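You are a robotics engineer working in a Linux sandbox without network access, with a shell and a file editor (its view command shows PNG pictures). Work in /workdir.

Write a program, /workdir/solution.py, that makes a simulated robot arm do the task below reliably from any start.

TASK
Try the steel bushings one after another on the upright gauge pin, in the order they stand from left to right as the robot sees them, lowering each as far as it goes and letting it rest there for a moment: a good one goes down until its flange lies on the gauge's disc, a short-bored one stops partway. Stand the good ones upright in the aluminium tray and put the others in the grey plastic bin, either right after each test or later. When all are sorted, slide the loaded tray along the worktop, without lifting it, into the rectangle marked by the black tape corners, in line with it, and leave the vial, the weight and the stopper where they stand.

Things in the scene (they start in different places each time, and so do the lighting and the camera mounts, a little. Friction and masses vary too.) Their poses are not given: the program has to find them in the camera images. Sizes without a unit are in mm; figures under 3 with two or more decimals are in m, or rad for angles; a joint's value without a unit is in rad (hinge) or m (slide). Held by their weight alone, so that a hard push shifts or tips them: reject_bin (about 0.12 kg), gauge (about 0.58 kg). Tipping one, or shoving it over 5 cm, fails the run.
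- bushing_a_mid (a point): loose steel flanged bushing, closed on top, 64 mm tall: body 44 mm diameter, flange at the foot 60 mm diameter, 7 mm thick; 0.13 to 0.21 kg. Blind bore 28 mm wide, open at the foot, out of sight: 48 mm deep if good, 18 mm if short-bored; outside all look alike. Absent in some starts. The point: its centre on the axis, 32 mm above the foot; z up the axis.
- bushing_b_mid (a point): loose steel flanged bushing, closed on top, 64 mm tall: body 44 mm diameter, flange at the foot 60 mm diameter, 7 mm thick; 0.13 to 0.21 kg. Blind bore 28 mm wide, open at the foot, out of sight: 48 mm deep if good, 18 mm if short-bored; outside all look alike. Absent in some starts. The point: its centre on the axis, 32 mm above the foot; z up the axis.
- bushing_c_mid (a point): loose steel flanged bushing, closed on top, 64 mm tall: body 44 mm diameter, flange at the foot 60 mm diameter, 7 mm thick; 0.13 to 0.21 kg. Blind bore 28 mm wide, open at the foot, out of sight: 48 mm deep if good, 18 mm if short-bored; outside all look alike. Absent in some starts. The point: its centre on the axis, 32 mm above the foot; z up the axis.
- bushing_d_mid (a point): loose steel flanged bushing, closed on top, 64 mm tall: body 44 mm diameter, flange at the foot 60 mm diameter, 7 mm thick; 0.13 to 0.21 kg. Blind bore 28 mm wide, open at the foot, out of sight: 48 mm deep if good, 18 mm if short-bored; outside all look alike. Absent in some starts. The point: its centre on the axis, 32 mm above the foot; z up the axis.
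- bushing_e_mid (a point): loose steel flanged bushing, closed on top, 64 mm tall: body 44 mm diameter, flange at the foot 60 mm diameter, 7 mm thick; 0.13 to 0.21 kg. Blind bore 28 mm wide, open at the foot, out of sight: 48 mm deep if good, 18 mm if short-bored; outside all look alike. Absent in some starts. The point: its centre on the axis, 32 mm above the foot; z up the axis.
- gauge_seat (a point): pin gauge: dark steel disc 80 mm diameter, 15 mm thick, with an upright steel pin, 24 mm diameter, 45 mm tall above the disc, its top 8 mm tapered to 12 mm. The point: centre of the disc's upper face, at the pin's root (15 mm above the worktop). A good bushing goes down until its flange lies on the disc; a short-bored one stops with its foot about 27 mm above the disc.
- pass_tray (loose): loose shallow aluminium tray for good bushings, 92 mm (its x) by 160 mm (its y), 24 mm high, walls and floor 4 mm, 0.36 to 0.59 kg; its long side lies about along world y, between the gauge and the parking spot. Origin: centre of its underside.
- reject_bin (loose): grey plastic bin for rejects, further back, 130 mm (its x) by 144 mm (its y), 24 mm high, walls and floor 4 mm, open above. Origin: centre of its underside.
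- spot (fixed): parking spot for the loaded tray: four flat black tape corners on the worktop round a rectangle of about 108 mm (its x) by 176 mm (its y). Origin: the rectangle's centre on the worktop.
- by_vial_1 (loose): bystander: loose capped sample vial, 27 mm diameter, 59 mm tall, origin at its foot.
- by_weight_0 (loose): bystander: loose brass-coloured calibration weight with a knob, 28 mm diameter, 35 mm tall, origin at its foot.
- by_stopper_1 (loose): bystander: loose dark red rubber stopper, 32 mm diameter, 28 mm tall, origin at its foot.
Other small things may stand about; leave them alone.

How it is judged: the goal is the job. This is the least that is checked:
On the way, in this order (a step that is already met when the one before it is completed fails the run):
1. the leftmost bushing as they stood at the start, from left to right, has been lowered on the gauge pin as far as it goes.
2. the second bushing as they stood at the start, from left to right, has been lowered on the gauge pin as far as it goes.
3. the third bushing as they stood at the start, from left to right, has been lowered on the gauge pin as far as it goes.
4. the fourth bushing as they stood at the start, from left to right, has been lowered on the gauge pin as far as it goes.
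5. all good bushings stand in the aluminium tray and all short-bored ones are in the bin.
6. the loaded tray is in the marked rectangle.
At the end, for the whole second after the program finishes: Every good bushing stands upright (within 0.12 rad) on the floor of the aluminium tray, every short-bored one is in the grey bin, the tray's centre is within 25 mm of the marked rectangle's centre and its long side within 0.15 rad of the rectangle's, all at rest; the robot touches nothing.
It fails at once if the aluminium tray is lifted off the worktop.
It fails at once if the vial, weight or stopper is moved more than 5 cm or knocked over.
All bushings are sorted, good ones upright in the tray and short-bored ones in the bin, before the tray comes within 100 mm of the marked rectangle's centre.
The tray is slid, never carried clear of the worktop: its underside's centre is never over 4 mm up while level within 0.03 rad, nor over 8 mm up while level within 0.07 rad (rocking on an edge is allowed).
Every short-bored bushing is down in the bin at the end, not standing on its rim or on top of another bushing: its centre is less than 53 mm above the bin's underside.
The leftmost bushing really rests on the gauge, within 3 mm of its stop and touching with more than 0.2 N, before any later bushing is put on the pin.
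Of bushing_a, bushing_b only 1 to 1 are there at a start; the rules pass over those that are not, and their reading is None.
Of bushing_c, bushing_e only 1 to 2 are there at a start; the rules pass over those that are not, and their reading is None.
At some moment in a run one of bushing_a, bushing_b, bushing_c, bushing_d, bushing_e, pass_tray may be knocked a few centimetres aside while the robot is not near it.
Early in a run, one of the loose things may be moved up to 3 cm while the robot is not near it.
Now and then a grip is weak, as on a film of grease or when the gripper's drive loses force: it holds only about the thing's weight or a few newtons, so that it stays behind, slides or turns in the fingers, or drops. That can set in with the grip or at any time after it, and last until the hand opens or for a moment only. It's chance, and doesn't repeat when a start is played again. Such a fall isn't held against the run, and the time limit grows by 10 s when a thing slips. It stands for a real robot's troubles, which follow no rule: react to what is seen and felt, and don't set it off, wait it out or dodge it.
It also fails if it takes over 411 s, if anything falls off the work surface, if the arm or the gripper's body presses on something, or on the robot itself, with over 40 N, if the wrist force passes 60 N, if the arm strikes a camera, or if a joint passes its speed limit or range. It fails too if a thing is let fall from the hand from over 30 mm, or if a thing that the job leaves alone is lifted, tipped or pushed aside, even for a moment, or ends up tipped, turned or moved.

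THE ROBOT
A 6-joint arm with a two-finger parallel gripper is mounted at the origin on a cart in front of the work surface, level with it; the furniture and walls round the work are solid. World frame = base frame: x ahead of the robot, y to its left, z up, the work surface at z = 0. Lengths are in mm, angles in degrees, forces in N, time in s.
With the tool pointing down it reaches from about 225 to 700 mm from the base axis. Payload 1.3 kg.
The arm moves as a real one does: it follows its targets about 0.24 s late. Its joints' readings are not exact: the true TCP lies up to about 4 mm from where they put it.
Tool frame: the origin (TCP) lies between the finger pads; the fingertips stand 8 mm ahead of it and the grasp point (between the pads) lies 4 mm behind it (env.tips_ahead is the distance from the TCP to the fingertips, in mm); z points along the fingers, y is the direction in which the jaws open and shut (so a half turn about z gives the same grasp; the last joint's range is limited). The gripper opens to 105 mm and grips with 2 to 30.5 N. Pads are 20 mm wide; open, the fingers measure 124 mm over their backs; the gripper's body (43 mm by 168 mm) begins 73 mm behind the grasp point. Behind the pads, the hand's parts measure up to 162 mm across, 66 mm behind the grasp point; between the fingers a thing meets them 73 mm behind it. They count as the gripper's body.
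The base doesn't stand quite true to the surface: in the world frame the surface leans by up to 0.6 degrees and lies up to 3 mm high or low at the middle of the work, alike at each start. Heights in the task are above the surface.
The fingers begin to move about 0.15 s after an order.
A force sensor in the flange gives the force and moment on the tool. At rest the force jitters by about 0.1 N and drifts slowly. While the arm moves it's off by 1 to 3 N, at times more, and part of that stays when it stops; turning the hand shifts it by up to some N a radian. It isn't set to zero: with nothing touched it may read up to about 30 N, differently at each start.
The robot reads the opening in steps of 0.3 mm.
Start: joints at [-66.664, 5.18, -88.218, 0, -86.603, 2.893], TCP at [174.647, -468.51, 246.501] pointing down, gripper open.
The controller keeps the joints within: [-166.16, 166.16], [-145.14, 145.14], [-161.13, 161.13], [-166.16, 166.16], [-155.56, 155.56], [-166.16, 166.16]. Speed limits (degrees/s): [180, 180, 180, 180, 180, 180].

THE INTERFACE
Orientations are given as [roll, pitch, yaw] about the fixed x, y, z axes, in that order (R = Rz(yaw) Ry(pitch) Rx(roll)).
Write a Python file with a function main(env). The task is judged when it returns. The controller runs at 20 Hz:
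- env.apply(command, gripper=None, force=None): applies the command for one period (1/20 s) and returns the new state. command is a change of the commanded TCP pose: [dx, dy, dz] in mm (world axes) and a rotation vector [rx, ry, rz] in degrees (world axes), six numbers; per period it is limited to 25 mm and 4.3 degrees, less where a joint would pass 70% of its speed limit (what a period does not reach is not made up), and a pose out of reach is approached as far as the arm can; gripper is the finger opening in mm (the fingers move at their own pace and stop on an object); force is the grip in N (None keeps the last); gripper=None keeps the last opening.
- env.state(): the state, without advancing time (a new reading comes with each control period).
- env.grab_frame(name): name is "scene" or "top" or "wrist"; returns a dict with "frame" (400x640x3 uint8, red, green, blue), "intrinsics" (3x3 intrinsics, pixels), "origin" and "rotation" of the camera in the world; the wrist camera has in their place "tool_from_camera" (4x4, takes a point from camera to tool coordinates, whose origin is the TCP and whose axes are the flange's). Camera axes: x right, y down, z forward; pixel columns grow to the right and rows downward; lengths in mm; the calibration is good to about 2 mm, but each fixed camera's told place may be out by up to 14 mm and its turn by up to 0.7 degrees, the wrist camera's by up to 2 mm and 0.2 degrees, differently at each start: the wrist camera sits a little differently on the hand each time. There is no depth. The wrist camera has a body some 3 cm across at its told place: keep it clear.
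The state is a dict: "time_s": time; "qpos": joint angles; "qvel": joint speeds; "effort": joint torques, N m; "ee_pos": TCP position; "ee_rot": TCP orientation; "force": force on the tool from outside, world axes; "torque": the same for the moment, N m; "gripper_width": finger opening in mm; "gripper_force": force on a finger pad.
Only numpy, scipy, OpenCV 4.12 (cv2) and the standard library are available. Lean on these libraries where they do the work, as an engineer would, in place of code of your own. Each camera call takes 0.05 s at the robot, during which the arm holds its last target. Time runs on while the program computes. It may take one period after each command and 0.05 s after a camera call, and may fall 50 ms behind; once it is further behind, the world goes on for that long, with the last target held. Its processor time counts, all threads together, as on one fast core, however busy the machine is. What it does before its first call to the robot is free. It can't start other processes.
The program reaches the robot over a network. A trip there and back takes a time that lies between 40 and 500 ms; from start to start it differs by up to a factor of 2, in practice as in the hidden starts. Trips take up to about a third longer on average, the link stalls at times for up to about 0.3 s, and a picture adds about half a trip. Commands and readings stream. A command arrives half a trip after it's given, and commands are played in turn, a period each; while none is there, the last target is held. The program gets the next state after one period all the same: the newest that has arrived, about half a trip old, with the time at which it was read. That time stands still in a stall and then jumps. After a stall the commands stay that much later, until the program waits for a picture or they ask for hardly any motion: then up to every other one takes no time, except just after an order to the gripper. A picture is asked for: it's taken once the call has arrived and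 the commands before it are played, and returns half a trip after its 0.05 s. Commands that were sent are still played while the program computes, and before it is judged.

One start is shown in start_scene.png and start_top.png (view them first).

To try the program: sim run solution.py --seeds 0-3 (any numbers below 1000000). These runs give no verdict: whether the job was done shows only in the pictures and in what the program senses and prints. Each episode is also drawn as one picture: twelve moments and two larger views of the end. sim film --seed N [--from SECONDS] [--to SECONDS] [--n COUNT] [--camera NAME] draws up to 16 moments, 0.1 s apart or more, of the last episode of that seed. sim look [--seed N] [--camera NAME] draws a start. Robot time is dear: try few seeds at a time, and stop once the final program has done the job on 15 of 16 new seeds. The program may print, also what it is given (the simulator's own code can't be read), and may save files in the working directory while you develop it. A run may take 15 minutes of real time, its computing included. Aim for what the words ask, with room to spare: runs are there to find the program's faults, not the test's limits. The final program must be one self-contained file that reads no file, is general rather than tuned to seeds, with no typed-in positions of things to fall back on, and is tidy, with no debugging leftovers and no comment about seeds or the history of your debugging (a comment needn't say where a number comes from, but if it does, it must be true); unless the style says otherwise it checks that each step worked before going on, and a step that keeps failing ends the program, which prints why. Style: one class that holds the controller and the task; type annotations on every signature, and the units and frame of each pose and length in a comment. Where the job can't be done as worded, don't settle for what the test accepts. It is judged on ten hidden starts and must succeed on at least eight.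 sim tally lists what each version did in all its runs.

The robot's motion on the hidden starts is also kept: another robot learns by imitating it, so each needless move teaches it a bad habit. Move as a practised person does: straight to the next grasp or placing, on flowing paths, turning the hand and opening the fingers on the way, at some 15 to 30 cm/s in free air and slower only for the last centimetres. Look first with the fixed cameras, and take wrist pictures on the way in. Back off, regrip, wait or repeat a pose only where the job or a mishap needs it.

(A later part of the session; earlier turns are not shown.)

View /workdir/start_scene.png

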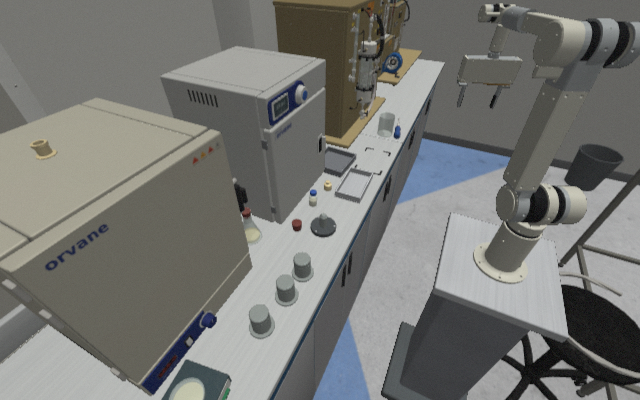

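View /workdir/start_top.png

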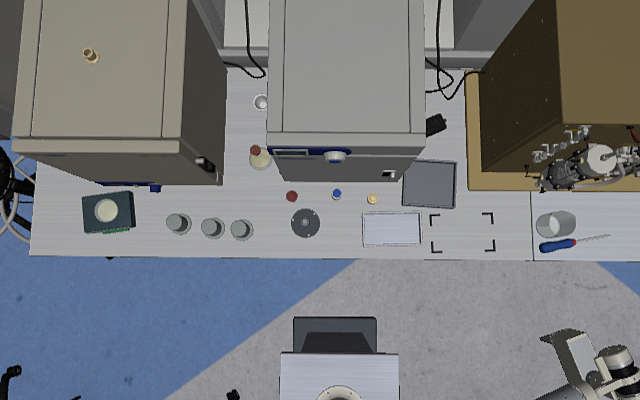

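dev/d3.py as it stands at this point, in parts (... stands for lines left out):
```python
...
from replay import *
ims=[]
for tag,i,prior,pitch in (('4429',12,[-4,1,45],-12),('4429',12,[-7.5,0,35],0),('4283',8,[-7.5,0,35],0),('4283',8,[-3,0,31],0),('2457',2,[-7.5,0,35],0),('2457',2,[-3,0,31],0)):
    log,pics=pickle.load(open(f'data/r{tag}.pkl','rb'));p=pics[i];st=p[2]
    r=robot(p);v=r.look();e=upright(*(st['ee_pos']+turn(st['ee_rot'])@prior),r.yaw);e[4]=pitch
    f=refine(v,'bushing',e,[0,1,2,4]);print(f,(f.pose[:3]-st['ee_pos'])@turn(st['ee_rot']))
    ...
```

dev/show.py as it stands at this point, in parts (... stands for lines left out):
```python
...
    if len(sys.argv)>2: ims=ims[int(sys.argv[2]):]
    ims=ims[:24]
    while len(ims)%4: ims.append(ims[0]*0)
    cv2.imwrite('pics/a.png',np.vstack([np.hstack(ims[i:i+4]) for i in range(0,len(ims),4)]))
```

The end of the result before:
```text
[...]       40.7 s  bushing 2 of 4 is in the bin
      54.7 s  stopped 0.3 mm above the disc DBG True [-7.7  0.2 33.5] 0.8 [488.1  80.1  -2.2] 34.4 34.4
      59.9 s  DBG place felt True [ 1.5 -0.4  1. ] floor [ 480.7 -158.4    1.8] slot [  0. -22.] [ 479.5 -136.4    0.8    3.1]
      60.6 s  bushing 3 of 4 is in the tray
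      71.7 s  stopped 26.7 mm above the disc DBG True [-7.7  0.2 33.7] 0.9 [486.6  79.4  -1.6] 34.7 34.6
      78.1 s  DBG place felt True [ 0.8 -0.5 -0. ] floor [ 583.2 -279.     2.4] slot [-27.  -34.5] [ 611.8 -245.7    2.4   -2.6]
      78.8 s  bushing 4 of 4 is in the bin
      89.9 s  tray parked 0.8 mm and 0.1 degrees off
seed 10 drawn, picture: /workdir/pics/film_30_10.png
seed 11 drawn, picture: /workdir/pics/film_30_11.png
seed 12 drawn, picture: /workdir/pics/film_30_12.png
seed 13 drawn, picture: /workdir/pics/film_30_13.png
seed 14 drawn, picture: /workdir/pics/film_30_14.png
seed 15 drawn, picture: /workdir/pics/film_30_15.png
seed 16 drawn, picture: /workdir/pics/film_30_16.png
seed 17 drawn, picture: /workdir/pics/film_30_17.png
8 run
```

```bash
cd /workdir; cat > dev/d4.py <<'E'
import sys,time; sys.path.insert(0,'dev')
from replay import *
def near(tag,t):
    log,pics=pickle.load(open(f'data/r{tag}.pkl','rb')); return min(pics,key=lambda p:abs(p[2]['time_s']-t))
def draw(p,v,fits,S=1.5):
    fr=np.clip(p[1]['frame'][...,::-1]*(1.4 if p[0]=='wrist' else 1),0,255).astype('u1'); fr[...,1]=np.minimum(fr[...,1],235)+v.hidden*20
    im=cv2.resize(fr,None,fx=S,fy=S,interpolation=cv2.INTER_CUBIC)
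    for k,pose in fits:
        q,_=edges_at(v,k,pose,4.)
        for q in project(v,q@turn(pose[3:]).T+pose[:3]): cv2.circle(im,tuple(int(round(x)) for x in (q+.5)*S-.5),1,(0,0,255),-1)
    return im
if __name__=='__main__':
  ims=[]
  for tag,t,k,g,h in (('4016',25,'bushing',None,0),('4016',27,None,None,0),('2555',57.5,'bin',upright(611.5,-257.6,1.7,.4),1),('4283',34,'bin',upright(615.5,-263.8,1.4,3.7),1),('3105',69.8,'tray',None,0),('2555',31,'bushing',None,0)):
    p=near(tag,t);r=robot(p);st=p[2]
    v=r.look() if p[0]=='wrist' else r.look_from_top()
    if h: r.held=np.array([-8,0,35.]); r.in_hand(v)
    if g is None: g=upright(st['ee_pos'][0],st['ee_pos'][1]+78*(k=='tray'))
    fs=find(v,k,g,(60,120) if k=='bushing' else (15,15),4,3.) if k else []
    print(tag,st['time_s'],st['ee_pos'],fs)
    if h: print('   direct',refine(v,k,g,[0,1,2,5]))
    ims.append(draw(p,v,[(k,f.pose) for f in fs[:2 if k=='bushing' else 1]]))
  cv2.imwrite('pics/a.png',np.vstack([np.hstack(ims[i:i+2]) for i in (0,2,4)]))
E
python3 dev/d4.py;  python3 dev/show.py 2555 26.8 31 2 | cut -c1-120
```

View /workdir/pics/a.png

```text
4016 24.9667 [482.4 350.6 103. ] [namespace(pose=array([460.9, 260.6, -12.1,   0. ,   0. ,   0. ]), seen=np.float64(0.4692737430167598), match=np.float64(0.9404761904761905))]
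4016 27.1 [315.1 210.8 190.2] []
2555 57.7333 [ 546.5 -269.3  121. ] [namespace(pose=array([ 612.4, -251.1,    1. ,    0. ,    0. ,    2.8]), seen=np.float64(0.6880907372400756), match=np.float64(0.8598901098901099))]
   direct namespace(pose=array([ 612.5, -257.9,    1.7,    0. ,    0. ,    2.7]), seen=np.float64(0.6238185255198487), match=np.float64(0.6))
4283 33.9917 [ 550.6 -275.6  121.6] [namespace(pose=array([ 618. , -257.3,    1.2,    0. ,    0. ,    5.7]), seen=np.float64(0.6843100189035917), match=np.float64(0.8149171270718232))]
   direct namespace(pose=array([ 616.7, -263.1,    0.8,    0. ,    0. ,    3.5]), seen=np.float64(0.6313799621928167), match=np.float64(0.3083832335329341))
3105 69.825 [ 469.7 -440.4  117. ] [namespace(pose=array([ 475.3, -358.4,   -1.2,    0. ,    0. ,   -2. ]), seen=np.float64(0.9278350515463918), match=np.float64(0.84))]
2555 30.4667 [448.  261.3 102.8] [namespace(pose=array([463.5, 263.3,  -2.4,   0. ,   0. ,   0. ]), seen=np.float64(1.0), match=np.float64(1.0)), namespace(pose=array([482.2, 174.4,  -6.4,   0. ,   0. ,   0. ]), seen=np.float64(0.5310734463276836), match=np.float64(0.9042553191489362))]
26.82 [463.7 265.5  32.2] [464.9 266.3  48.5] [180.  -12.1  38. ] [ 0.7 17.5  4.8] 68.1 0.0 0.0
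26.89 [463.7 265.5  32.2] [464.4 265.9  42.6] [180.  -12.1  38. ] [ 0.6 17.1  5.4] 68.1 0.0 0.0
27.04 [463.7 265.5  32.2] [463.7 265.5  34.1] [-180.  -12.   38.] [-0.4 16.8  5.4] 68.1 0.0 0.0
27.14 [463.7 265.5  32.2] [463.8 265.5  32.6] [-180.  -12.   38.] [ 0.1 17.3  6.1] 68.1 0.0 0.0
27.22 [463.7 265.5  32.2] [463.9 265.6  32.5] [180. -12.  38.] [ 0.4 16.9  5.8] 68.1 0.0 0.0
27.30 [463.7 265.5  32.2] [463.9 265.7  32.5] [180. -12.  38.] [ 0.4 17.1  5.7] 65.3 0.0 0.0
27.40 [463.7 265.5  32.2] [463.8 265.7  32.4] [-180.  -12.   38.] [-1.6 18.7  6.2] 47.0 0.4 0.0
27.53 [463.7 265.5  32.2] [463.9 265.6  32.4] [-180.  -12.   38.] [ 0.3 17.1  5.9] 43.9 22.0 0.0
27.64 [463.7 265.5  32.6] [463.9 265.6  32.4] [-180.  -12.   38.] [ 0.3 17.2  5.9] 44.5 7.1 0.0
27.73 [463.7 265.5  34.2] [463.9 265.6  32.4] [-180.  -12.   38.] [ 0.2 17.1  6.2] 44.5 3.9 0.0
27.82 [463.7 265.5  37.2] [463.9 265.6  32.4] [-180.  -12.   38.] [ 0.2 17.2  6.1] 44.5 3.8 0.0
27.92 [463.7 265.5  44.7] [463.9 265.6  32.4] [-180.  -12.   38.] [ 0.7 17.3  6.1] 44.5 3.8 0.0
27.96 [463.7 265.5  58.6] [463.8 265.6  32.3] [-180.  -12.   38.] [ 0.7 17.2  6.3] 44.5 3.8 0.0
28.06 [463.7 265.5  75.9] [463.8 265.5  32.3] [-180.  -12.   38.] [ 0.8 17.1  6.3] 44.5 3.8 0.0
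28.18 [463.7 265.5  92. ] [463.8 265.5  32.3] [-180.  -12.   38.] [ 0.3 17.   6.3] 44.5 3.8 0.0
28.30 [463.7 265.5 106.9] [462.8 265.   32.1] [-180.   -11.8   38. ] [ 0.5 16.7  5.9] 44.5 3.8 0.0
28.43 [464.3 261.7 119.6] [460.8 263.8  34.7] [-179.9  -11.4   38. ] [-0.1 16.3  4.3] 43.4 3.6 0.0
28.52 [467.2 245.3 124.8] [460.4 263.6  42.6] [-179.9  -11.4   38. ] [-0.1 17.5  5.1] 43.4 3.8 0.0
28.64 [472.  217.4 123.1] [462.2 264.7  59.8] [-179.9  -11.7   38. ] [-0.3 17.2  4.4] 43.4 3.8 0.0
28.74 [477.  188.  120.6] [463.5 265.4  76. ] [-180.   -11.9   38. ] [ 0.  16.1  3.7] 22.0 0.0 0.0
28.83 [478.9 176.9 120.8] [463.6 265.5  89.8] [-180.   -11.9   38. ] [-0.5 17.2  4.4] 3.1 0.0 0.0
28.93 [478.9 176.5 120.6] [464.1 263.9 102.6] [-180.  -12.   38.] [ 0.4 17.2  5.2] 0.6 0.0 0.0
29.02 [475.5 185.6 118.7] [465.7 257.1 112.8] [179.9 -12.   38.1] [ 0.4 17.6  5.6] 0.6 0.0 0.0
29.11 [467.3 208.1 113.8] [470.2 243.9 120.6] [179.9 -12.3  38.1] [-0.8 16.5  5.5] 0.6 0.0 68.0
29.24 [456.6 237.3 107.5] [476.1 214.9 123.8] [179.9 -12.3  38. ] [ 0.2 17.1  5.3] 0.6 0.0 68.0
29.29 [448.2 260.3 102.6] [477.7 204.8 123.8] [179.8 -12.3  38. ] [ 0.4 15.8  3.8] 0.6 0.0 68.0
29.33 [445.  268.8 100.8] [478.7 197.8 123.8] [179.8 -12.3  37.9] [ 0.3 16.   4.3] 0.6 0.0 68.0
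29.51 [446.  266.1 101.3] [478.7 185.1 122.2] [179.9 -12.2  37.9] [ 0.1 16.9  5.7] 0.6 0.0 68.0
29.64 [447.5 262.  102.2] [473.6 195.  118.8] [-180.   -12.2   37.7] [ 0.3 15.6  5. ] 2.2 0.0 68.0
29.73 [447.7 261.5 102.3] [468.5 210.4 117.3] [180.  -12.4  37.8] [ 0.2 16.4  6.2] 16.1 0.0 68.0
29.82 [447.7 261.5 102.3] [460.9 231.9 113.5] [180.  -12.4  37.9] [-0.1 16.6  5.6] 38.1 0.0 68.0
30.52 [447.9 261.5 102.1] [448.  261.4 102.7] [-180.  -12.   38.] [-0.  16.7  5.3] 68.1 0.0 68.0
30.62 [450.2 261.8  99.4] [447.9 261.5 102.6] [180. -12.  38.] [ 0.2 16.3  5.4] 68.1 0.0 68.0
30.68 [456.1 262.4  92.6] [447.9 261.5 102.6] [180. -12.  38.] [ 0.2 16.4  5.5] 68.1 0.0 68.0
30.81 [462.6 263.1  83.6] [447.9 261.6 102.6] [180. -12.  38.] [ 0.3 16.5  5.4] 68.1 0.0 68.0
30.90 [465.4 263.4  74.5] [447.9 261.6 102.5] [180. -12.  38.] [-0.1 16.5  5.5] 68.1 0.0 68.0
30.98 [464.7 263.4  65.2] [447.9 261.6 102.5] [180. -12.  38.] [ 0.1 16.7  5.7] 68.1 0.0 68.0
```

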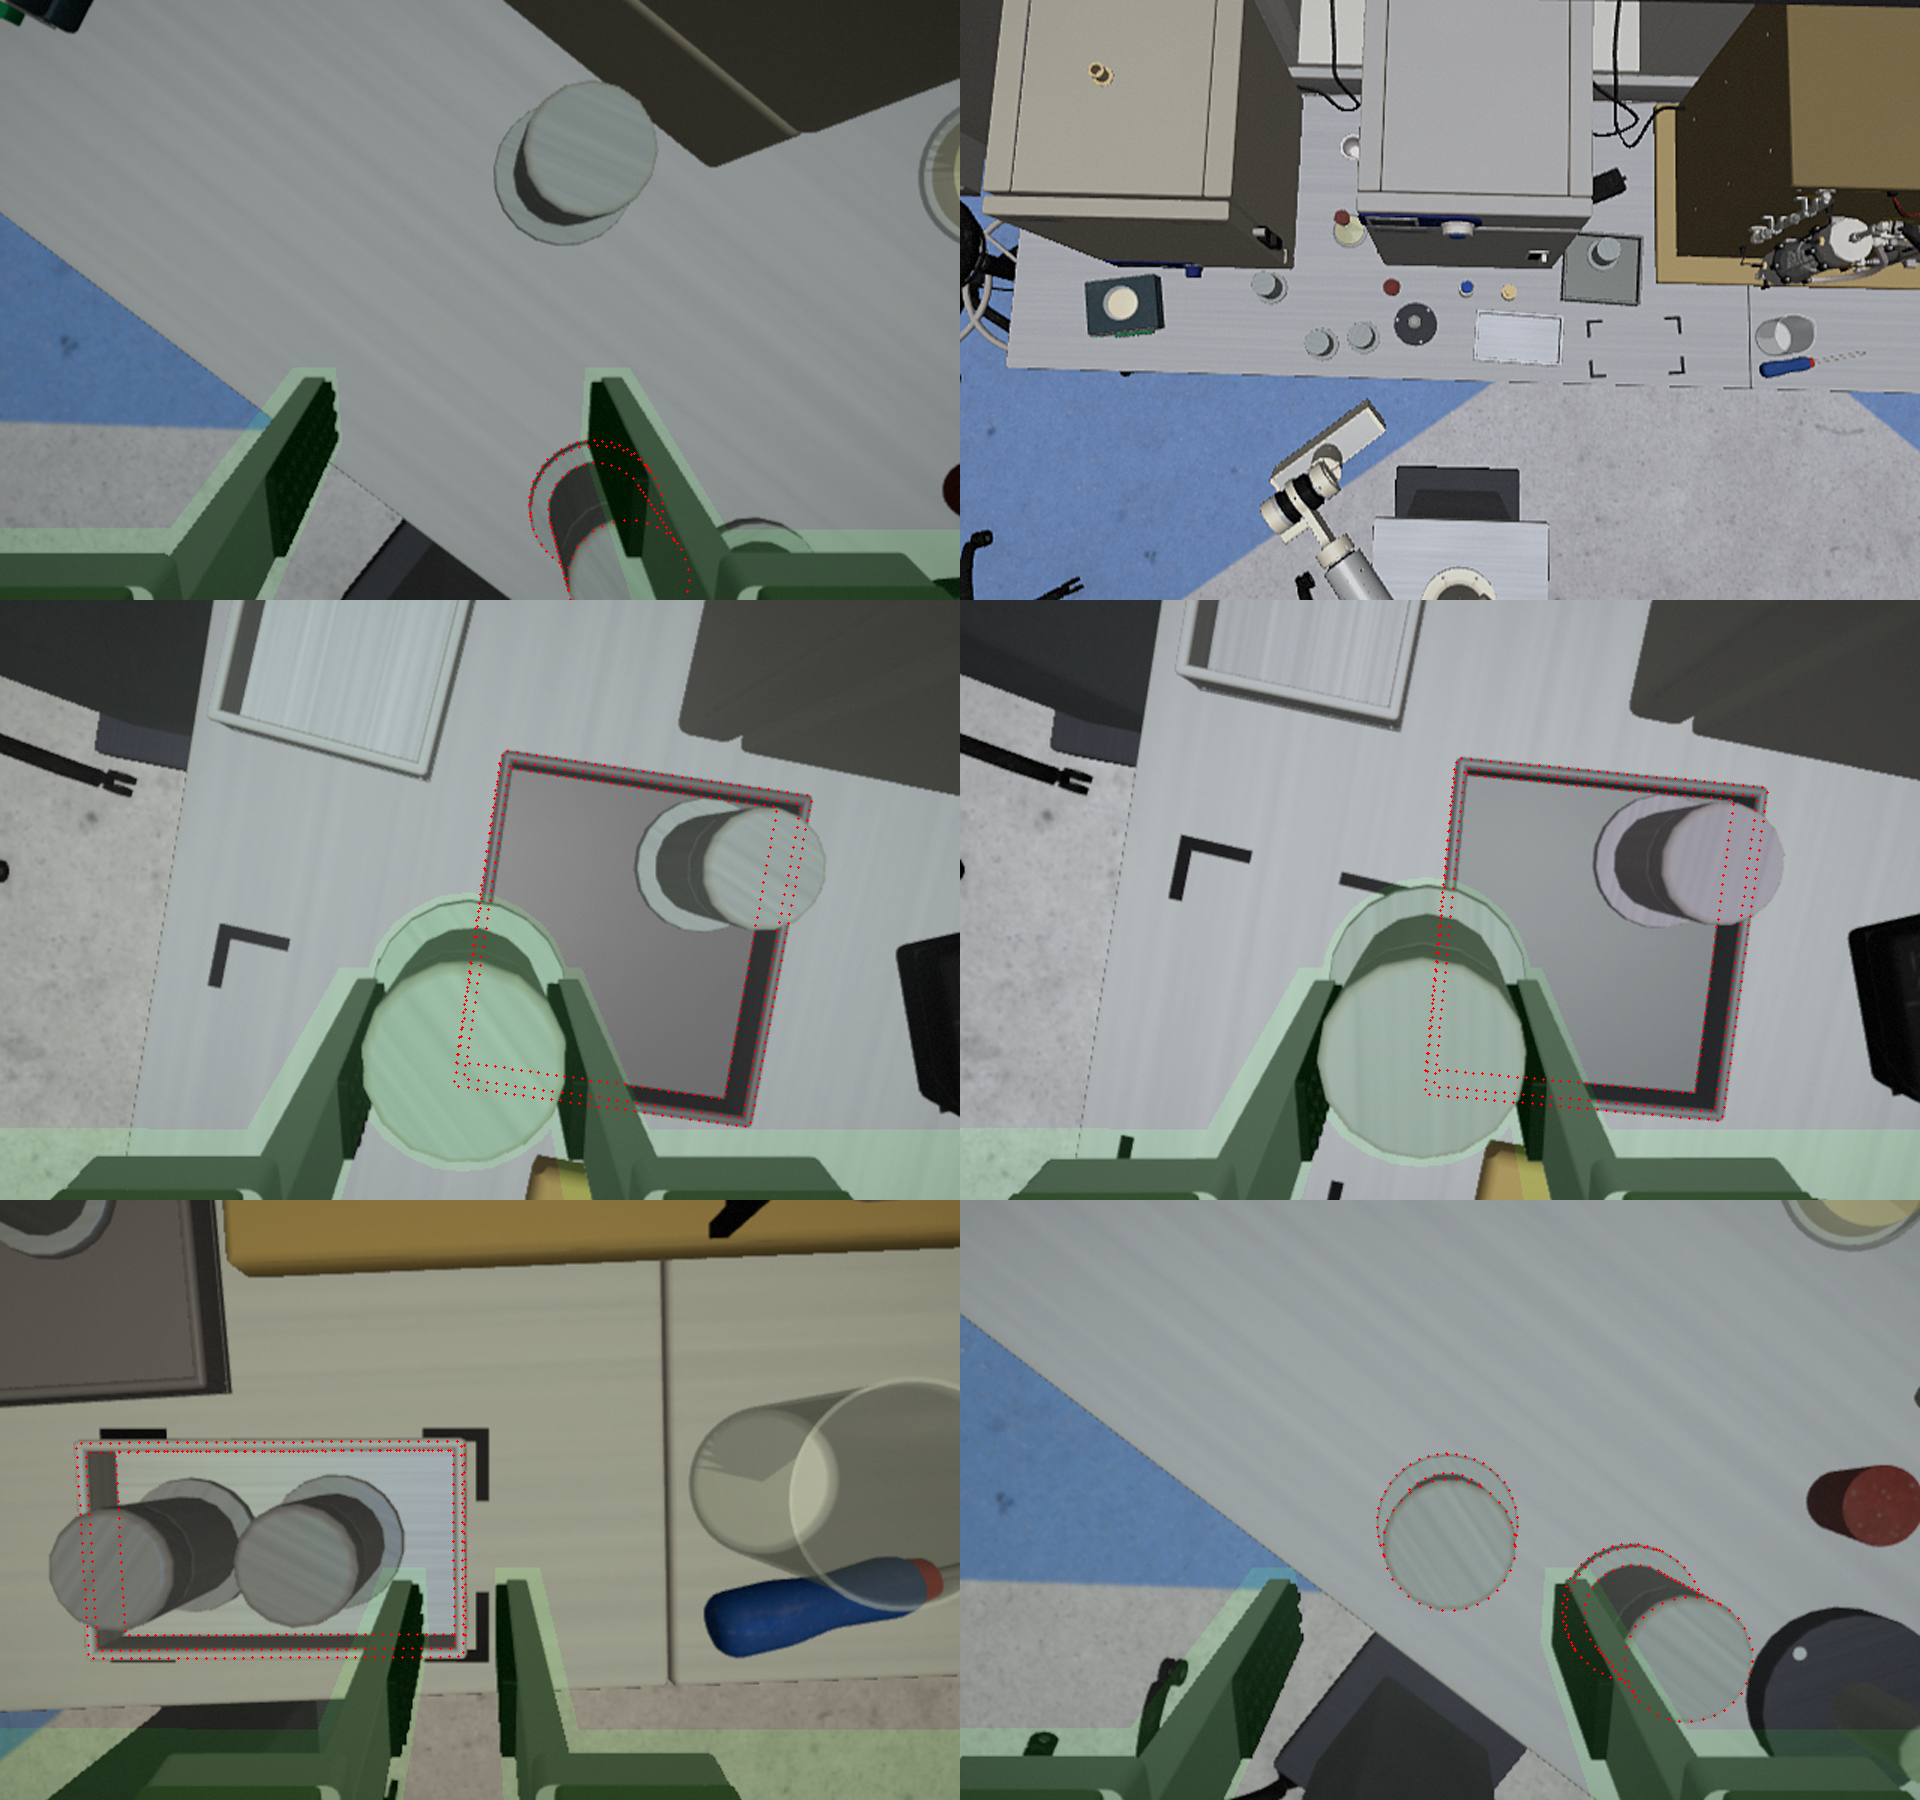

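```bash
cd /workdir; cat > dev/p4.py <<'E'
from ed import Ed
e=Ed()
e.rep('''LANE_X = FURNITURE_X - 120.0   # with the TCP here the hand clears them at any yaw
''','''LANE_X = FURNITURE_X - 120.0   # with the TCP here the hand clears them at any yaw
OVEN_SIDE_Y = -158.0           # the side of the oven next to the bin
''')
e.fn('find','''
def find(view: View, kind: str, pose: Array, reach: Sequence[float], count: int = 1, grid: float = 3.0,
         yaw_reach: float = 12.0, fit_height: bool = False) -> list[Fit]:
    """Convincing fits, best first, of an upright thing within reach (x, y; mm) and yaw_reach (degrees) of a pose."""
    boxy = kind in HALF
    turns = [(0.0, 0.0, yaw) for yaw in (np.arange(-yaw_reach, yaw_reach + 1, 4.0) if boxy else [0.0])]
    free = [0, 1, 5] if boxy else [0, 1]
    fits = [refine(view, kind, start, free) for start in search(view, kind, pose, (*reach, 0.0), turns, count, grid)]
    if fit_height:  # a half-hidden bushing does not tell its height
        fits = [refine(view, kind, fit.pose, free + [2]) if kind != "bushing" or fit.seen > 0.75 else fit
                for fit in fits if fit.match > 0.3]
    return sorted((fit for fit in fits if fit.match > 0.55 and fit.seen > 0.3), key=merit, reverse=True)
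''')
e.fn('reach_ahead','''
def reach_ahead(yaw: float, lean: float) -> float:
    """How far (mm, world x) the gripper's body and the camera stick out beyond the TCP; angles in degrees."""
    corners = np.array([[22.0, 84.0, -70.0], [22.0, -84.0, -70.0], CAMERA])  # mm, tool frame
    return float((corners @ hand_axes(yaw, lean)[0] + [0.0, 0.0, CAMERA_R]).max())
''')
e.rep("LEAN = 12.0 ","CAMERA, CAMERA_R = (74.0, 5.0, -136.0), 17.0  # mm: the wrist camera's place in the tool frame, its radius\nLEAN = 12.0 ")
e.rep('''        self.top_errors:''','''        self.held_lean = LEAN  # the lean (degrees) at which that bushing hangs upright
        self.worktop_z: float | None = None  # world z (mm) of the worktop, once it has been felt at the gauge
        self.top_errors:''')
e.fn('travel','''
    def travel(self, xyz: Sequence[float], yaw: float, opening: float | None = None,
               until: Callable[[], bool] | None = None) -> bool:
        """Rise, then go to a TCP position (mm, world) above the things, keeping clear of the ovens."""
        legs = []
        if self.pos[2] < self.clear_z - 10:
            # The big joints start late, which swings the fingers inwards; a small outward lead cancels that.
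            outward = np.r_[self.pos[:2] / np.linalg.norm(self.pos[:2]), 0.0]
            legs = [leg(self.pos + 2.5 * outward + [0, 0, 6], GENTLE, lean=self.lean + 0.6),
                    leg([*self.pos[:2], max(self.clear_z, min(xyz[2], CARRY_H))], BRISK, lean=self.lean)]
        if (self.yaw > BIN_YAW - 5) != (yaw > BIN_YAW - 5):  # into or out of the gap in which the bin stands
            legs.append(leg([LANE_X, OVEN_SIDE_Y - 40.0, xyz[2]], FAST, BIN_YAW - 14.0, LEAN, opening))
        return self.move(legs + [leg(xyz, FAST, yaw, LEAN, opening)], until)
''')
e.rep('find(view, kind, upright(*xy), reach, 2, 4.0, 12.0)','find(view, kind, upright(*xy), reach, 2, 4.0)')
e.rep('(100, 220), 6, 3.0)','(100, 220), 6)')
e.fn('locate','''
    def locate(self, view: View, kind: str) -> Array | None:
        """Update the gauge, tray, bin or spot from a wrist picture; its world pose, or None if not seen."""
        guess = self.guess(self.things[kind])
        fit_height = kind != "gauge" or self.worktop_z is None
        fits = find(view, kind, guess, (15, 15), 1, 3.0, 4.0, fit_height)
        if not fits or fits[0].match < 0.8:  # it may have been moved
            fits += find(view, kind, guess, (80, 80), 3, 3.5, 24.0, fit_height)
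        if not fits:
            return None
        self.sighted(self.things[kind], max(fits, key=merit).pose)
        self.report(f"DBG {kind} {[(f.pose[[0,1,2,5]],round(float(f.match),2),round(float(f.seen),2)) for f in fits]}")
        return self.things[kind].pose
''')
e.rep('''        fits = [fit_from(upright(*(tcp + axes @ self.held), self.yaw))]''','''        fits = [fit_from(np.r_[tcp + axes @ self.held, 0.0, self.held_lean - self.lean, self.yaw])]''')
e.rep('''        self.held = (fit.pose[:3] - tcp) @ axes
''','''        self.held, self.held_lean = (fit.pose[:3] - tcp) @ axes, self.lean + fit.pose[4]
''')
e.rep('''        self.held = (bushing.pose[:3] - self.pos) @ hand_axes(self.yaw, self.lean)''','''        self.held, self.held_lean = (bushing.pose[:3] - self.pos) @ hand_axes(self.yaw, self.lean), self.lean''')
e.fn('hover_for','''
    def hover_for(pose: Array, z: float, back: float = 16.0) -> Array:
        """TCP position (mm, world) at height z, back mm short of a pose so that the camera sees it past the hand."""
        x, y = pose[:2] - back * hand_axes(ROW_YAW, 0.0)[:2, 0]
        return np.array([min(x, FURNITURE_X - 85), y, z])
''')
e.fn('choose_grasp','''
    def choose_grasp(self, bushing: Thing) -> tuple[float, float, float]:
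        """Lean and yaw (degrees) and opening (mm) that keep the hand clear of the neighbours and the ovens."""
        others = [self.guess(b) for b in self.bushings if b is not bushing]

        def room(option: tuple[float, float, float]) -> float:
            lean, yaw, opening = option
            gaps = [FURNITURE_X - 6 - bushing.pose[0] - reach_ahead(yaw, lean)]
            sweep = (BUSHING_H - GRASP_H) * np.tan(np.radians(lean)) / 2  # a leaning finger is wider, mm
            for other in others:
                across, along = np.abs(to_local(upright(*bushing.pose[:3], yaw), other) + [sweep, 0])
                gaps.append(np.hypot(max(across - 10 - sweep, 0), max(along - opening / 2 - 10, 0)) - BODY_R)
            return min(5.0, *gaps)

        yaws = ROW_YAW + np.array([0, -12, 15, -30, 32, -55])
        options = list(product((LEAN, LEAN + 8, LEAN + 16), yaws, (OPEN, EASED)))  # the plainest first
        return next((option for option in options if room(option) >= 5), None) or max(options, key=room)
''')
e.fn('sight_bushing','''
    def sight_bushing(self, bushing: Thing) -> bool:
        """Go over a bushing and measure it, and its neighbours, with the wrist camera."""
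        for _ in range(2):
            guess = self.guess(bushing)
            self.travel(self.hover_for(guess, HOVER_H + max(guess[2], 0.0)), ROW_YAW, OPEN)
            fits = find(self.look(), "bushing", guess, (100, 130), 4, fit_height=True)
            own = None
            for b, fit in self.match_bushings([fit for fit in fits if fit.match > 0.7], self.bushings):
                if b is bushing:
                    own = fit
                    self.sighted(b, fit.pose)
                elif not b.done:
                    self.sighted(b, upright(*fit.pose[:2], self.guess(b)[2] if b.home else guess[2]))
            if own is None or own.seen > 0.75:
                break
        return own is not None
''')
e.rep("upright(*fit.pose[:2], self.guess(b)[2] if b.home else guess[2])","upright(*fit.pose[:2], b.pose[2])")
e.rep('''        yaw, opening = self.choose_grasp(bushing)
        foot''','''        lean, yaw, opening = self.choose_grasp(bushing)
        self.report(f"DBG pick {bushing.pose[:3]} {lean} {yaw} {opening}")
        foot''')
e.rep("NEAR * 1.2, yaw, LEAN, opening)","NEAR * 1.2, yaw, lean, opening)")
e.fn('carry','''
    def carry(self, bushing: Thing, kind: str, xyz: Array, yaw: float) -> tuple[View, Array] | None:
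        """Carry the held bushing to a TCP position (mm, world) and look at it and at the thing of that kind.

        Returns the picture and the thing's world pose; None if one of the two is not seen or the bushing is gone.
        """
        start, lean = self.pos.copy(), self.lean

        def slack_at_lift_off() -> bool:
            return (self.state["gripper_force"] < 0.3 * GRIP and start[2] < self.clear_z - 10
                    and np.linalg.norm((self.pos - start)[:2]) < 10)

        if not self.travel(xyz, yaw, until=slack_at_lift_off) and not self.lost():
            self.report("the grip has gone slack: taking a fresh one")
            self.move([leg(start, NEAR, lean=lean)])
            self.release(EASED)
            if self.grip(bushing):
                self.travel(xyz, yaw)
        if self.empty():
            return None
        view = self.look()
        pose = None if self.in_hand(view) is None else self.locate(view, kind)
        return None if pose is None else (view, pose)
''')
e.rep('''    def close(self''','''    def empty(self) -> bool:
        return self.held is None or self.lost()

    def close(self''')
e.fn('test','''
    def test(self, bushing: Thing) -> bool:
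        """Lower the held bushing on the pin, let it rest, and judge it by the height at which it stopped."""
        for attempt in range(TRIES):
            back = (16.0 if self.worktop_z is None else 7.0) + 15 * attempt
            hover = self.hover_for(self.guess(self.things["gauge"]), CARRY_H + 15 * attempt, back)
            arrival = self.carry(bushing, "gauge", hover, ROW_YAW)
            if self.empty():
                return False
            if arrival is None:
                continue
            gauge = arrival[1]
            disc = gauge[2] + DISC_H
            lean = float(np.clip(self.held_lean, -5, 32)) if abs(self.held_lean - LEAN) > 4 else LEAN
            hang = -(hand_axes(self.yaw, lean) @ self.held)[2]  # TCP above the foot, mm
            firm = self.lower(gauge[:2], gauge[2] + PIN_TOP + 12, [disc + SHORT_STOP - 3.5, disc - 3, disc - 6.5], lean)
            self.clear_z = CARRY_H
            pose = None if self.lost() else self.in_hand(self.look())  # it rests while the picture is taken
            if self.lost():
                return False
            if pose is None:
                continue
            height, new_hang = pose[2] - disc, self.state["ee_pos"][2] - pose[2]
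            self.report(f"stopped {height:.1f} mm above the disc DBG {firm} {self.held} {pose[4]:.1f} {gauge[:3]} {hang:.1f} {new_hang:.1f}")
            stop = 0.0 if height < SHORT_STOP / 2 else SHORT_STOP
            pushed_up = hang - new_hang > 1.5
            if abs(height - stop) > 4.5 or not (firm or pushed_up):
                continue
            bushing.pose, bushing.home = upright(*pose[:3]), "bin" if stop else "tray"
            self.worktop_z = gauge[2] = pose[2] - stop - DISC_H
            self.clear_z = pose[2] + BUSHING_H + 22
            if pushed_up or lean != LEAN or abs(new_hang - GRASP_H) > 5:
                self.report("it does not sit right in the fingers: taking a fresh grip")
                self.release(EASED)
                self.move([leg(pose[:3] + [0, 0, GRASP_H], GENTLE, lean=LEAN)])
                return self.grip(bushing)
            return True
        raise RuntimeError("the bushing does not go down on the pin")
''')
e.fn('free_slot','''
    def free_slot(self, kind: str, pose: Array, inside: Sequence[Thing]) -> tuple[Array, float]:
        """Where (x, y; mm, container's frame) the next bushing goes, and the room (mm) round its flange there."""
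        limit = np.subtract(HALF[kind], WALL + FLANGE_R + 2)
        spots = np.array(list(product(*(np.arange(-edge, edge + 0.1, 0.5) for edge in limit))))
        if kind == "bin":  # the camera must stay clear of the oven's corner
            camera = spots @ turn(pose[3:])[:2, :2].T + pose[:2] + (hand_axes(BIN_YAW, LEAN) @ CAMERA)[:2]
            spots = spots[np.linalg.norm(np.maximum([FURNITURE_X, OVEN_SIDE_Y] - camera, 0), axis=1) > CAMERA_R + 4]
        room = np.min([(limit + 2 - np.abs(spots)).min(axis=1)]
                      + [np.linalg.norm(spots - b.slot, axis=1) - 2 * FLANGE_R for b in inside], axis=0)
        best = min(3.0, room.max())
        spots = spots[room >= best]
        wanted = SLOTS[kind][min(len(inside), len(SLOTS[kind]) - 1)]
        return spots[np.linalg.norm(spots - wanted, axis=1).argmin()], best
''')
e.fn('contents','''
    def inside(self, kind: str) -> list[Thing]:
        return [b for b in self.bushings if b.done and b.home == kind]

    def check_contents(self, view: View, kind: str, pose: Array) -> bool:
        """Update the bushings in the container at a world pose. False if one that should show does not."""
        inside = self.inside(kind)
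        if not inside:
            return True
        for b in inside:
            b.pose = upright(*to_world(pose, b.slot)[:2], self.worktop_z + WALL)
        fits = find(view, "bushing", upright(*pose[:2], self.worktop_z + WALL), (45, 60), len(inside) + 1)
        pairs = self.match_bushings([fit for fit in fits if fit.match > 0.65], inside)
        for b, fit in pairs:
            b.pose, b.slot = fit.pose, to_local(pose, fit.pose)
        self.report(f"DBG contents {[(b.slot, round(float(f.match),2),round(float(f.seen),2)) for b,f in pairs]} of {len(inside)}")
        return all(any(b is seen for seen, _ in pairs) or refine(view, "bushing", b.pose, [0]).seen < 0.6
                   for b in inside)
''')
e.fn('place','''
    def set_down(self, bushing: Thing, foot: Array) -> bool:
        """Stand the held bushing with its foot at a point (mm, world), and let go once it is down."""
        self.clear_z = foot[2] + BUSHING_H + 22
        firm = self.lower(foot[:2], foot[2] + BUSHING_H + 12, [foot[2] - 2.5, foot[2] - 6])
        if self.lost() or (not firm and self.in_hand(self.look()) is None):
            return False
        height = (self.state["ee_pos"] + turn(self.state["ee_rot"]) @ self.held)[2] - foot[2]
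        self.report(f"DBG down {firm} {height:.1f} {foot}")
        if height > (FLANGE_H + 4 if bushing.home == "bin" else 4):  # in the bin it may lie on another's flange
            return False
        self.release(EASED)
        bushing.pose = upright(*foot)
        return True

    def place(self, bushing: Thing) -> bool:
        """Stand the held bushing in the tray or the bin."""
        kind = bushing.home
        for attempt in range(TRIES):
            guess, inside = self.guess(self.things[kind]), self.inside(kind)
            if kind == "bin":
                hover = np.r_[guess[:2] + [-90, -12], CARRY_H]
            else:
                hover = self.hover_for(to_world(guess, SLOTS[kind][bool(inside)]), CARRY_H)
            hover += np.array([-45, 0, 25]) * min(attempt, 2)  # a wider view after a failure
            arrival = self.carry(bushing, kind, hover, BIN_YAW if kind == "bin" else ROW_YAW)
            if self.empty():
                return False
            if arrival is None or (not self.check_contents(arrival[0], kind, arrival[1]) and attempt < 2):
                continue
            bushing.slot, room = self.free_slot(kind, arrival[1], inside)
            if kind == "tray" and room < 1 and len(inside) == 1:
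                self.report("the bushing in the tray has been knocked into the way: moving it back first")
                self.travel([*bushing.start[:2], CARRY_H], ROW_YAW)
                if not self.empty() and self.set_down(bushing, bushing.start):
                    inside[0].done = False
                    self.sort(inside[0])
                    return False
            elif room < FLANGE_R - BODY_R - 16 or (kind == "tray" and room < 1):
                raise RuntimeError(f"there is no room left in the {kind}")
            elif self.set_down(bushing, np.r_[to_world(arrival[1], bushing.slot)[:2], self.worktop_z + WALL]):
                return True
            if self.empty():
                return False
        raise RuntimeError(f"the bushing cannot be stood in the {kind}")
''')
e.rep("room < FLANGE_R - BODY_R - 16 or (kind == \"tray\" and room < 1)","room < (1 if kind == \"tray\" else BODY_R - FLANGE_R + 1)")
e.fn('recover','''
    def recover(self, bushing: Thing, near: Array) -> None:
        """Draw the arm back and find, with the top camera, a bushing that got away near a point (mm, world)."""
        self.travel([LANE_X - 150, self.pos[1] * 0.7, 170.0], ROW_YAW, OPEN)
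        self.hold(4)
        view, error = self.look_from_top(), self.top_error()
        fits = find(view, "bushing", upright(*WORK_MIDDLE), np.add(WORK_REACH, [30, 0]), 8, 4.0)
        for height in (DISC_H, DISC_H + SHORT_STOP):
            fits += find(view, "bushing", self.guess(self.things["gauge"]) - error + [0, 0, height, 0, 0, 0], (8, 8))
        others = [self.guess(b)[:2] for b in self.bushings if b is not bushing]
        spare = [fit for fit in fits if all(np.linalg.norm((fit.pose + error)[:2] - xy) > 35 for xy in others)]
        if not spare:
            raise RuntimeError("a bushing is not to be seen standing anywhere: it may have fallen over")
        fit = max(spare, key=lambda fit: merit(fit) - np.linalg.norm(fit.pose[:2] - near[:2]) / 1000)
        bushing.pose, bushing.rough = fit.pose + error, False
        self.report(f"DBG found {bushing.pose} {[(f.pose[:3],round(float(f.match),2)) for f in spare]}")
        if bushing.home:  # it may have come down where it belongs
            bushing.slot = to_local(self.guess(self.things[bushing.home]), bushing.pose)
            bushing.done = bool((np.abs(bushing.slot) < np.subtract(HALF[bushing.home], FLANGE_R - 1)).all())
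''')
e.fn('guess','''
    def top_error(self) -> Array:
        """What to add to a world pose from the top camera, as far as the wrist camera has shown; mm."""
        return np.r_[np.median(self.top_errors, axis=0) if self.top_errors else np.zeros(2), np.zeros(4)]

    def guess(self, thing: Thing) -> Array:
        """Best world pose of a thing."""
        return thing.pose + (self.top_error() if thing.rough else 0.0)
''')
e.fn('sort','''
    def sort(self, bushing: Thing) -> None:
        """Test one bushing, unless it has been tested, and put it where it belongs."""
        for _ in range(TRIES + 2):
            if not self.sight_bushing(bushing):
                self.report("the bushing is not where it was")
                self.recover(bushing, bushing.pose)
            elif not self.pick(bushing):
                self.report("the grasp failed")
            elif (bushing.home or self.test(bushing)) and self.place(bushing):
                bushing.done = True
            elif self.lost():
                self.report("the bushing has slipped from the fingers")
                self.held = None
                if np.linalg.norm(self.state["ee_pos"][:2] - bushing.pose[:2]) > 40:  # it fell on the way
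                    self.recover(bushing, self.state["ee_pos"])
            if bushing.done:
                return
        raise RuntimeError("a bushing keeps getting away")
''')
e.rep('''        self.clear_z = foot[2] + BUSHING_H + 22
        unloaded''','''        bushing.start = foot if bushing.start is None else bushing.start
        self.clear_z = foot[2] + BUSHING_H + 22
        unloaded''')
e.fn('new_thing','''
    def new_thing(kind: str, pose: Array) -> Thing:
        """A record of a thing at a world pose; `rough` says that the pose is from the top camera.

        For a bushing: `start` is where it was first picked up (mm, world), `home` is "tray" or "bin" once it has
        been tested, and `slot` is where it stands there (x, y; mm, container's frame) once it is `done`.
        """
        return Thing(kind=kind, pose=pose, rough=True, start=None, home=None, slot=None, done=False)
''')
e.rep('''            inside = [to_local(tray, pose)[1] for pose in self.contents(view, "tray", tray)]
''','''            self.check_contents(view, "tray", tray)
            inside = [b.slot[1] for b in self.inside("tray")]
''')
e.rep("                self.hold(2)\n            self.release(PINCH)","                self.hold(4)\n            self.release(PINCH)")
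e.save()
E
PYTHONPATH=dev python3 dev/p4.py;  bash dev/go.sh 6,12,18,19
```

```text
seed 6: ran (83.45 s, 0.72 s of it while the program computed)
  peaks (forces smoothed over 0.04 s; joint_speed as a share of its limit): {'wrist_N': 7.48, 'joint_speed': 0.48}
  printed:
    REC 4283
       5.3 s  DBG pick [502.2 438.9  -2.6] 12.0 38.0 68.0
      10.4 s  DBG gauge [(array([479.5,  80. ,  -1.9,   0. ]), 1.0, 0.31)]
      12.7 s  stopped 27.1 mm above the disc DBG True [-9.1  1.2 35.5] 0.7 [479.5  80.   -1.9] 36.6 36.6
      15.8 s  DBG bin [(array([ 616.4, -263.8,    1.2,    3.5]), 0.96, 0.62)]
      18.9 s  DBG down True -0.1 [ 643.5 -264.2    2.2]
      19.4 s  bushing 1 of 4 is in the bin
      23.8 s  DBG pick [487.7 347.6  -4.4] 12.0 38.0 68.0
      29.7 s  DBG gauge [(array([479. ,  80.5,  -1.8,   0. ]), 0.91, 0.57)]
      32.2 s  stopped 26.9 mm above the disc DBG True [-7.5  1.1 33.7] 0.7 [479.   80.5  -1.8] 34.6 34.6
      35.2 s  DBG bin [(array([ 618.9, -257. ,    1. ,    5.5]), 0.84, 0.74)]
      35.2 s  DBG contents [(array([30.9, 37.7]), 0.84, 1.0)] of 1
      37.8 s  DBG down True 0.4 [ 595.3 -293.9    2.2]
      38.3 s  bushing 2 of 4 is in the bin
      42.2 s  DBG pick [460.  272.7  -2.6] 12.0 38.0 68.0
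      46.8 s  DBG gauge [(array([477.6,  80.8,  -1.8,   0. ]), 1.0, 0.31)]
      50.2 s  stopped 0.1 mm above the disc DBG True [-8.5  1.2 34.9] 1.0 [477.6  80.8  -1.8] 36.0 35.9
      52.6 s  DBG tray [(array([ 474. , -101.4,    1.8,   -0.6]), 1.0, 0.65)]
      54.7 s  DBG down True 0.5 [474.4 -59.4   2.3]
      55.2 s  bushing 3 of 4 is in the tray
      57.7 s  DBG pick [461.3 178.2  -2.7] 12.0 38.0 68.0
      63.1 s  DBG gauge [(array([477.2,  81.1,  -1.7,   0. ]), 0.91, 0.57)]
      65.5 s  stopped 26.9 mm above the disc DBG True [-8.   1.1 34.5] 0.8 [477.2  81.1  -1.7] 35.4 35.4
      68.5 s  DBG bin [(array([ 618.9, -257.1,    1.1,    5.5]), 0.78, 0.64), (array([ 618.9, -257.1,    1.1,    5.5]), 0.78, 0.64)]
      68.5 s  DBG contents [(array([30.9, 37.7]), 0.84, 1.0), (array([-26.7, -34.6]), 0.92, 0.44)] of 2
      71.0 s  DBG down True 0.3 [ 587.5 -233.5    2.3]
      71.6 s  bushing 4 of 4 is in the bin
      75.2 s  DBG tray [(array([ 472.1, -100.3,    1.2,   -0.5]), 0.86, 0.93)]
      75.2 s  DBG spot [(array([ 478.2, -336. ,   -0.7,   -2. ]), 0.98, 0.62)]
      75.2 s  DBG contents [(array([ 1.5, 43.1]), 0.81, 1.0)] of 1
      81.9 s  DBG tray [(array([ 478.3, -335.2,    1.4,   -1.8]), 0.77, 0.92), (array([ 478.3, -335.2,    1.4,   -1.8]), 0.77, 0.92)]
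      81.9 s  DBG contents [(array([ 1.7, 42.9]), 0.89, 1.0)] of 1
      81.9 s  tray parked 0.8 mm and 0.1 degrees off
seed 12: ran (88.53 s, 1.37 s of it while the program computed)
  peaks (forces smoothed over 0.04 s; joint_speed as a share of its limit): {'wrist_N': 8.84, 'joint_speed': 0.46}
  printed:
    REC 4016
       5.9 s  DBG pick [475.3 435.4  -3.4] 12.0 38.0 68.0
      11.2 s  DBG gauge [(array([509.3,  91.8,  -1.9,   0. ]), 1.0, 0.33)]
      13.8 s  stopped 27.0 mm above the disc DBG True [-9.   0.4 34.6] 0.9 [509.3  91.8  -1.9] 35.8 35.7
      16.9 s  DBG bin [(array([ 618.9, -254.3,    0.3,   -2.8]), 0.96, 0.61)]
      20.0 s  DBG down True 0.5 [ 645.8 -257.7    2. ]
      20.6 s  bushing 1 of 4 is in the bin
      25.1 s  DBG pick [567.2 366.5  -3.3] 28.0 26.0 68.0
      30.9 s  DBG gauge [(array([507.1,  91.9,  -2. ,   0. ]), 1.0, 0.34)]
      33.4 s  stopped 26.6 mm above the disc DBG True [-16.9   0.4  32.5] 0.5 [507.1  91.9  -2. ] 36.4 36.6
      33.4 s  it does not sit right in the fingers: taking a fresh grip
      38.8 s  DBG bin [(array([ 618.2, -253.6,    0. ,   -2.8]), 0.8, 0.65), (array([ 618.2, -253.6,    0. ,   -2.8]), 0.8, 0.65)]
      38.8 s  DBG contents [(array([28.3, -2.4]), 0.8, 1.0)] of 1
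      41.3 s  DBG down True 1.0 [ 589.5 -286.7    1.6]
      42.0 s  bushing 2 of 4 is in the bin
      46.0 s  DBG pick [464.  265.4  -3.2] 12.0 38.0 68.0
      50.9 s  DBG gauge [(array([508.6,  91.8,  -2.4,   0. ]), 1.0, 0.3)]
      54.6 s  stopped 0.4 mm above the disc DBG True [-8.3  0.4 34.5] 0.8 [508.6  91.8  -2.4] 35.5 35.5
      57.1 s  DBG tray [(array([483.1, -99.7,   2.2,  -2.6]), 0.99, 0.64)]
      59.2 s  DBG down True 0.5 [485.1 -57.8   2. ]
      59.9 s  bushing 3 of 4 is in the tray
      62.7 s  DBG pick [479.1 188.   -2.5] 12.0 38.0 68.0
      67.0 s  DBG gauge [(array([507.9,  92.1,  -2. ,   0. ]), 1.0, 0.3)]
      69.7 s  stopped 27.0 mm above the disc DBG True [-8.2  0.4 34.8] 0.8 [507.9  92.1  -2. ] 35.8 35.8
      72.8 s  DBG bin [(array([ 618.5, -254.6,    0.6,   -2.8]), 0.8, 0.62), (array([ 618.5, -254.6,    0.6,   -2.8]), 0.8, 0.62)]
      72.8 s  DBG contents [(array([28.2, -2.4]), 0.82, 1.0)] of 2
      75.5 s  DBG down True 0.4 [ 593.1 -222.3    2. ]
      76.1 s  bushing 4 of 4 is in the bin
      80.0 s  DBG tray [(array([482.7, -98.2,   1.4,  -2.6]), 0.85, 0.93)]
      80.0 s  DBG spot [(array([ 472.3, -318.9,   -1.3,    4. ]), 1.0, 0.85)]
      80.0 s  DBG contents [(array([ 0.4, 42.5]), 0.82, 1.0)] of 1
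      86.9 s  DBG tray [(array([ 474. , -316.9,    3.4,    3.6]), 0.78, 0.92), (array([ 474. , -316.9,    3.4,    3.6]), 0.79, 0.92)]
      86.9 s  DBG contents [(array([-0. , 43.3]), 0.91, 1.0)] of 1
      86.9 s  tray parked 2.7 mm and 0.4 degrees off
seed 18: ran (93.73 s, 1.04 s of it while the program computed)
  peaks (forces smoothed over 0.04 s; joint_speed as a share of its limit): {'wrist_N': 10.63, 'joint_speed': 0.48}
  printed:
    REC 4830
       5.9 s  DBG pick [476.2 439.7  -4.6] 12.0 38.0 68.0
      11.7 s  DBG gauge [(array([502.9,  65.9,  -1.8,   0. ]), 1.0, 0.32)]
      15.8 s  stopped -0.5 mm above the disc DBG True [-8.8  0.8 33.9] 1.0 [502.9  65.9  -1.8] 35.0 35.0
      18.3 s  DBG tray [(array([ 477.1, -119.3,    0.7,    0.3]), 0.99, 0.6)]
      20.6 s  DBG down True 0.8 [476.9 -77.3   1.6]
      21.4 s  bushing 1 of 4 is in the tray
      24.9 s  DBG pick [478.8 347.2  -3.9] 12.0 38.0 68.0
      30.4 s  DBG gauge [(array([501.1,  66.2,  -2.4,   0. ]), 1.0, 0.31)]
      33.2 s  stopped 26.9 mm above the disc DBG True [-8.5  0.8 34.6] 0.9 [501.1  66.2  -2.4] 35.5 35.6
      36.4 s  DBG bin [(array([ 613.3, -250.1,    0.9,    3.2]), 0.97, 0.6)]
      39.5 s  DBG down True 0.2 [ 640.3 -250.6    1.5]
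      40.3 s  bushing 2 of 4 is in the bin
      44.4 s  DBG pick [472.5 240.7  -4.5] 12.0 70.0 68.0
      49.5 s  DBG gauge [(array([500.8,  66.5,  -2.5,   0. ]), 1.0, 0.3)]
      54.2 s  stopped -0.0 mm above the disc DBG False [-7.8  0.9 31.3] 0.9 [500.8  66.5  -2.5] 34.8 32.2
      54.2 s  it does not sit right in the fingers: taking a fresh grip
      59.3 s  DBG tray [(array([ 477.1, -118.9,   -0.4,    0.3]), 0.96, 0.72)]
      59.3 s  DBG contents [(array([ 1.3, 41.7]), 0.99, 1.0)] of 1
      61.4 s  DBG down True 1.2 [ 477.2 -140.9    1.5]
      62.1 s  bushing 3 of 4 is in the tray
      65.2 s  DBG pick [489.6 180.9  -3.5] 12.0 38.0 68.0
      71.7 s  DBG gauge [(array([501.3,  66.6,  -2.5,   0. ]), 0.99, 0.6)]
      74.5 s  stopped 26.9 mm above the disc DBG True [-8.1  0.8 34.3] 0.8 [501.3  66.6  -2.5] 35.1 35.2
      77.7 s  DBG bin [(array([ 613.2, -250. ,    0.5,    3.2]), 0.83, 0.64)]
      77.7 s  DBG contents [(array([27.8, -2.3]), 0.82, 1.0)] of 1
      80.2 s  DBG down True 0.6 [ 588.2 -286.     1.4]
      80.9 s  bushing 4 of 4 is in the bin
      84.8 s  DBG tray [(array([ 475.4, -116.1,   -1.3,    0.3]), 0.88, 0.94)]
      84.8 s  DBG spot [(array([ 474.3, -329.3,   -0.8,   -3.6]), 0.93, 0.94)]
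      84.8 s  DBG contents [(array([ 1.7, 40.9]), 0.71, 1.0), (array([  1.7, -22.9]), 0.98, 0.97)] of 2
      92.1 s  DBG tray [(array([ 475.7, -329.2,    2.4,   -3.6]), 0.81, 0.92)]
      92.1 s  DBG contents [(array([ 1. , 43.5]), 0.79, 1.0), (array([  1.1, -21. ]), 0.97, 0.88)] of 2
      92.1 s  tray parked 1.4 mm and 0.0 degrees off
seed 19: ran (96.03 s, 0.93 s of it while the program computed)
  peaks (forces smoothed over 0.04 s; joint_speed as a share of its limit): {'wrist_N': 11.23, 'joint_speed': 0.47}
  printed:
    REC 3863
       6.1 s  DBG pick [476.9 443.8  -6.1] 12.0 38.0 68.0
      11.9 s  DBG gauge [(array([501.9,  80.3,  -2.9,   0. ]), 1.0, 0.31)]
      16.3 s  stopped -0.9 mm above the disc DBG True [-8.3 -0.4 33.7] 0.7 [501.9  80.3  -2.9] 34.7 34.7
      19.0 s  DBG tray [(array([ 448.9, -109.1,    0.4,    1.1]), 0.94, 0.33)]
      21.5 s  DBG down True 1.1 [448.1 -67.1   0.2]
      22.2 s  bushing 1 of 4 is in the tray
      25.9 s  DBG pick [472.2 358.4  -4.2] 12.0 38.0 68.0
      31.5 s  DBG gauge [(array([499.6,  80.7,  -3.8,   0. ]), 1.0, 0.32)]
      34.3 s  stopped 27.0 mm above the disc DBG True [-8.7 -0.5 35. ] 0.6 [499.6  80.7  -3.8] 36.0 36.0
      37.6 s  DBG bin [(array([ 613.8, -269.9,   -0.5,    2.7]), 0.98, 0.58)]
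      40.7 s  DBG down True 0.5 [ 640.8 -270.6    0.2]
      41.5 s  bushing 2 of 4 is in the bin
      45.9 s  DBG pick [475.5 270.   -5.6] 12.0 38.0 68.0
      52.6 s  DBG gauge [(array([499.3,  81.3,  -3.8,   0. ]), 0.96, 0.59)]
      57.3 s  stopped 0.0 mm above the disc DBG True [-8.6 -0.4 34. ] 0.8 [499.3  81.3  -3.8] 35.0 35.0
      60.4 s  DBG tray [(array([ 449.3, -109.5,    0.5,    1.1]), 0.96, 0.72)]
      60.4 s  DBG contents [(array([ 1.6, 42.2]), 0.99, 1.0)] of 1
      62.8 s  DBG down True 1.4 [ 449.7 -131.5    0.2]
      63.5 s  bushing 3 of 4 is in the tray
      66.8 s  DBG pick [476.6 182.6  -4.1] 12.0 38.0 68.0
      73.1 s  DBG gauge [(array([498.8,  81.4,  -3.8,   0. ]), 0.97, 0.58)]
      76.0 s  stopped 27.1 mm above the disc DBG True [-8.9 -0.5 35. ] 0.9 [498.8  81.4  -3.8] 36.1 36.1
      79.4 s  DBG bin [(array([ 614.2, -269.7,   -0.8,    2.6]), 0.84, 0.65)]
      79.4 s  DBG contents [(array([27.3, -2.9]), 0.84, 1.0)] of 1
      82.0 s  DBG down True 0.7 [ 588.3 -305.5    0.3]
      82.8 s  bushing 4 of 4 is in the bin
      87.0 s  DBG tray [(array([ 448.2, -106.8,   -1.5,    1. ]), 0.85, 0.94)]
      87.0 s  DBG spot [(array([ 478.9, -324.2,   -2.5,    3.1]), 0.98, 0.88)]
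      87.0 s  DBG contents [(array([ 1.9, 41.3]), 0.74, 1.0), (array([  2.5, -23. ]), 0.97, 0.98)] of 2
      94.4 s  DBG tray [(array([ 480.1, -322.9,   -0.3,    2.9]), 0.82, 0.92)]
      94.4 s  DBG contents [(array([ 1.5, 42. ]), 0.82, 1.0), (array([  2.2, -23. ]), 0.98, 0.88)] of 2
      94.4 s  tray parked 1.8 mm and 0.1 degrees off
seed 6 drawn, picture: /workdir/pics/film_34_6.png
seed 12 drawn, picture: /workdir/pics/film_34_12.png
seed 18 drawn, picture: /workdir/pics/film_34_18.png
seed 19 drawn, picture: /workdir/pics/film_34_19.png
4 run
```

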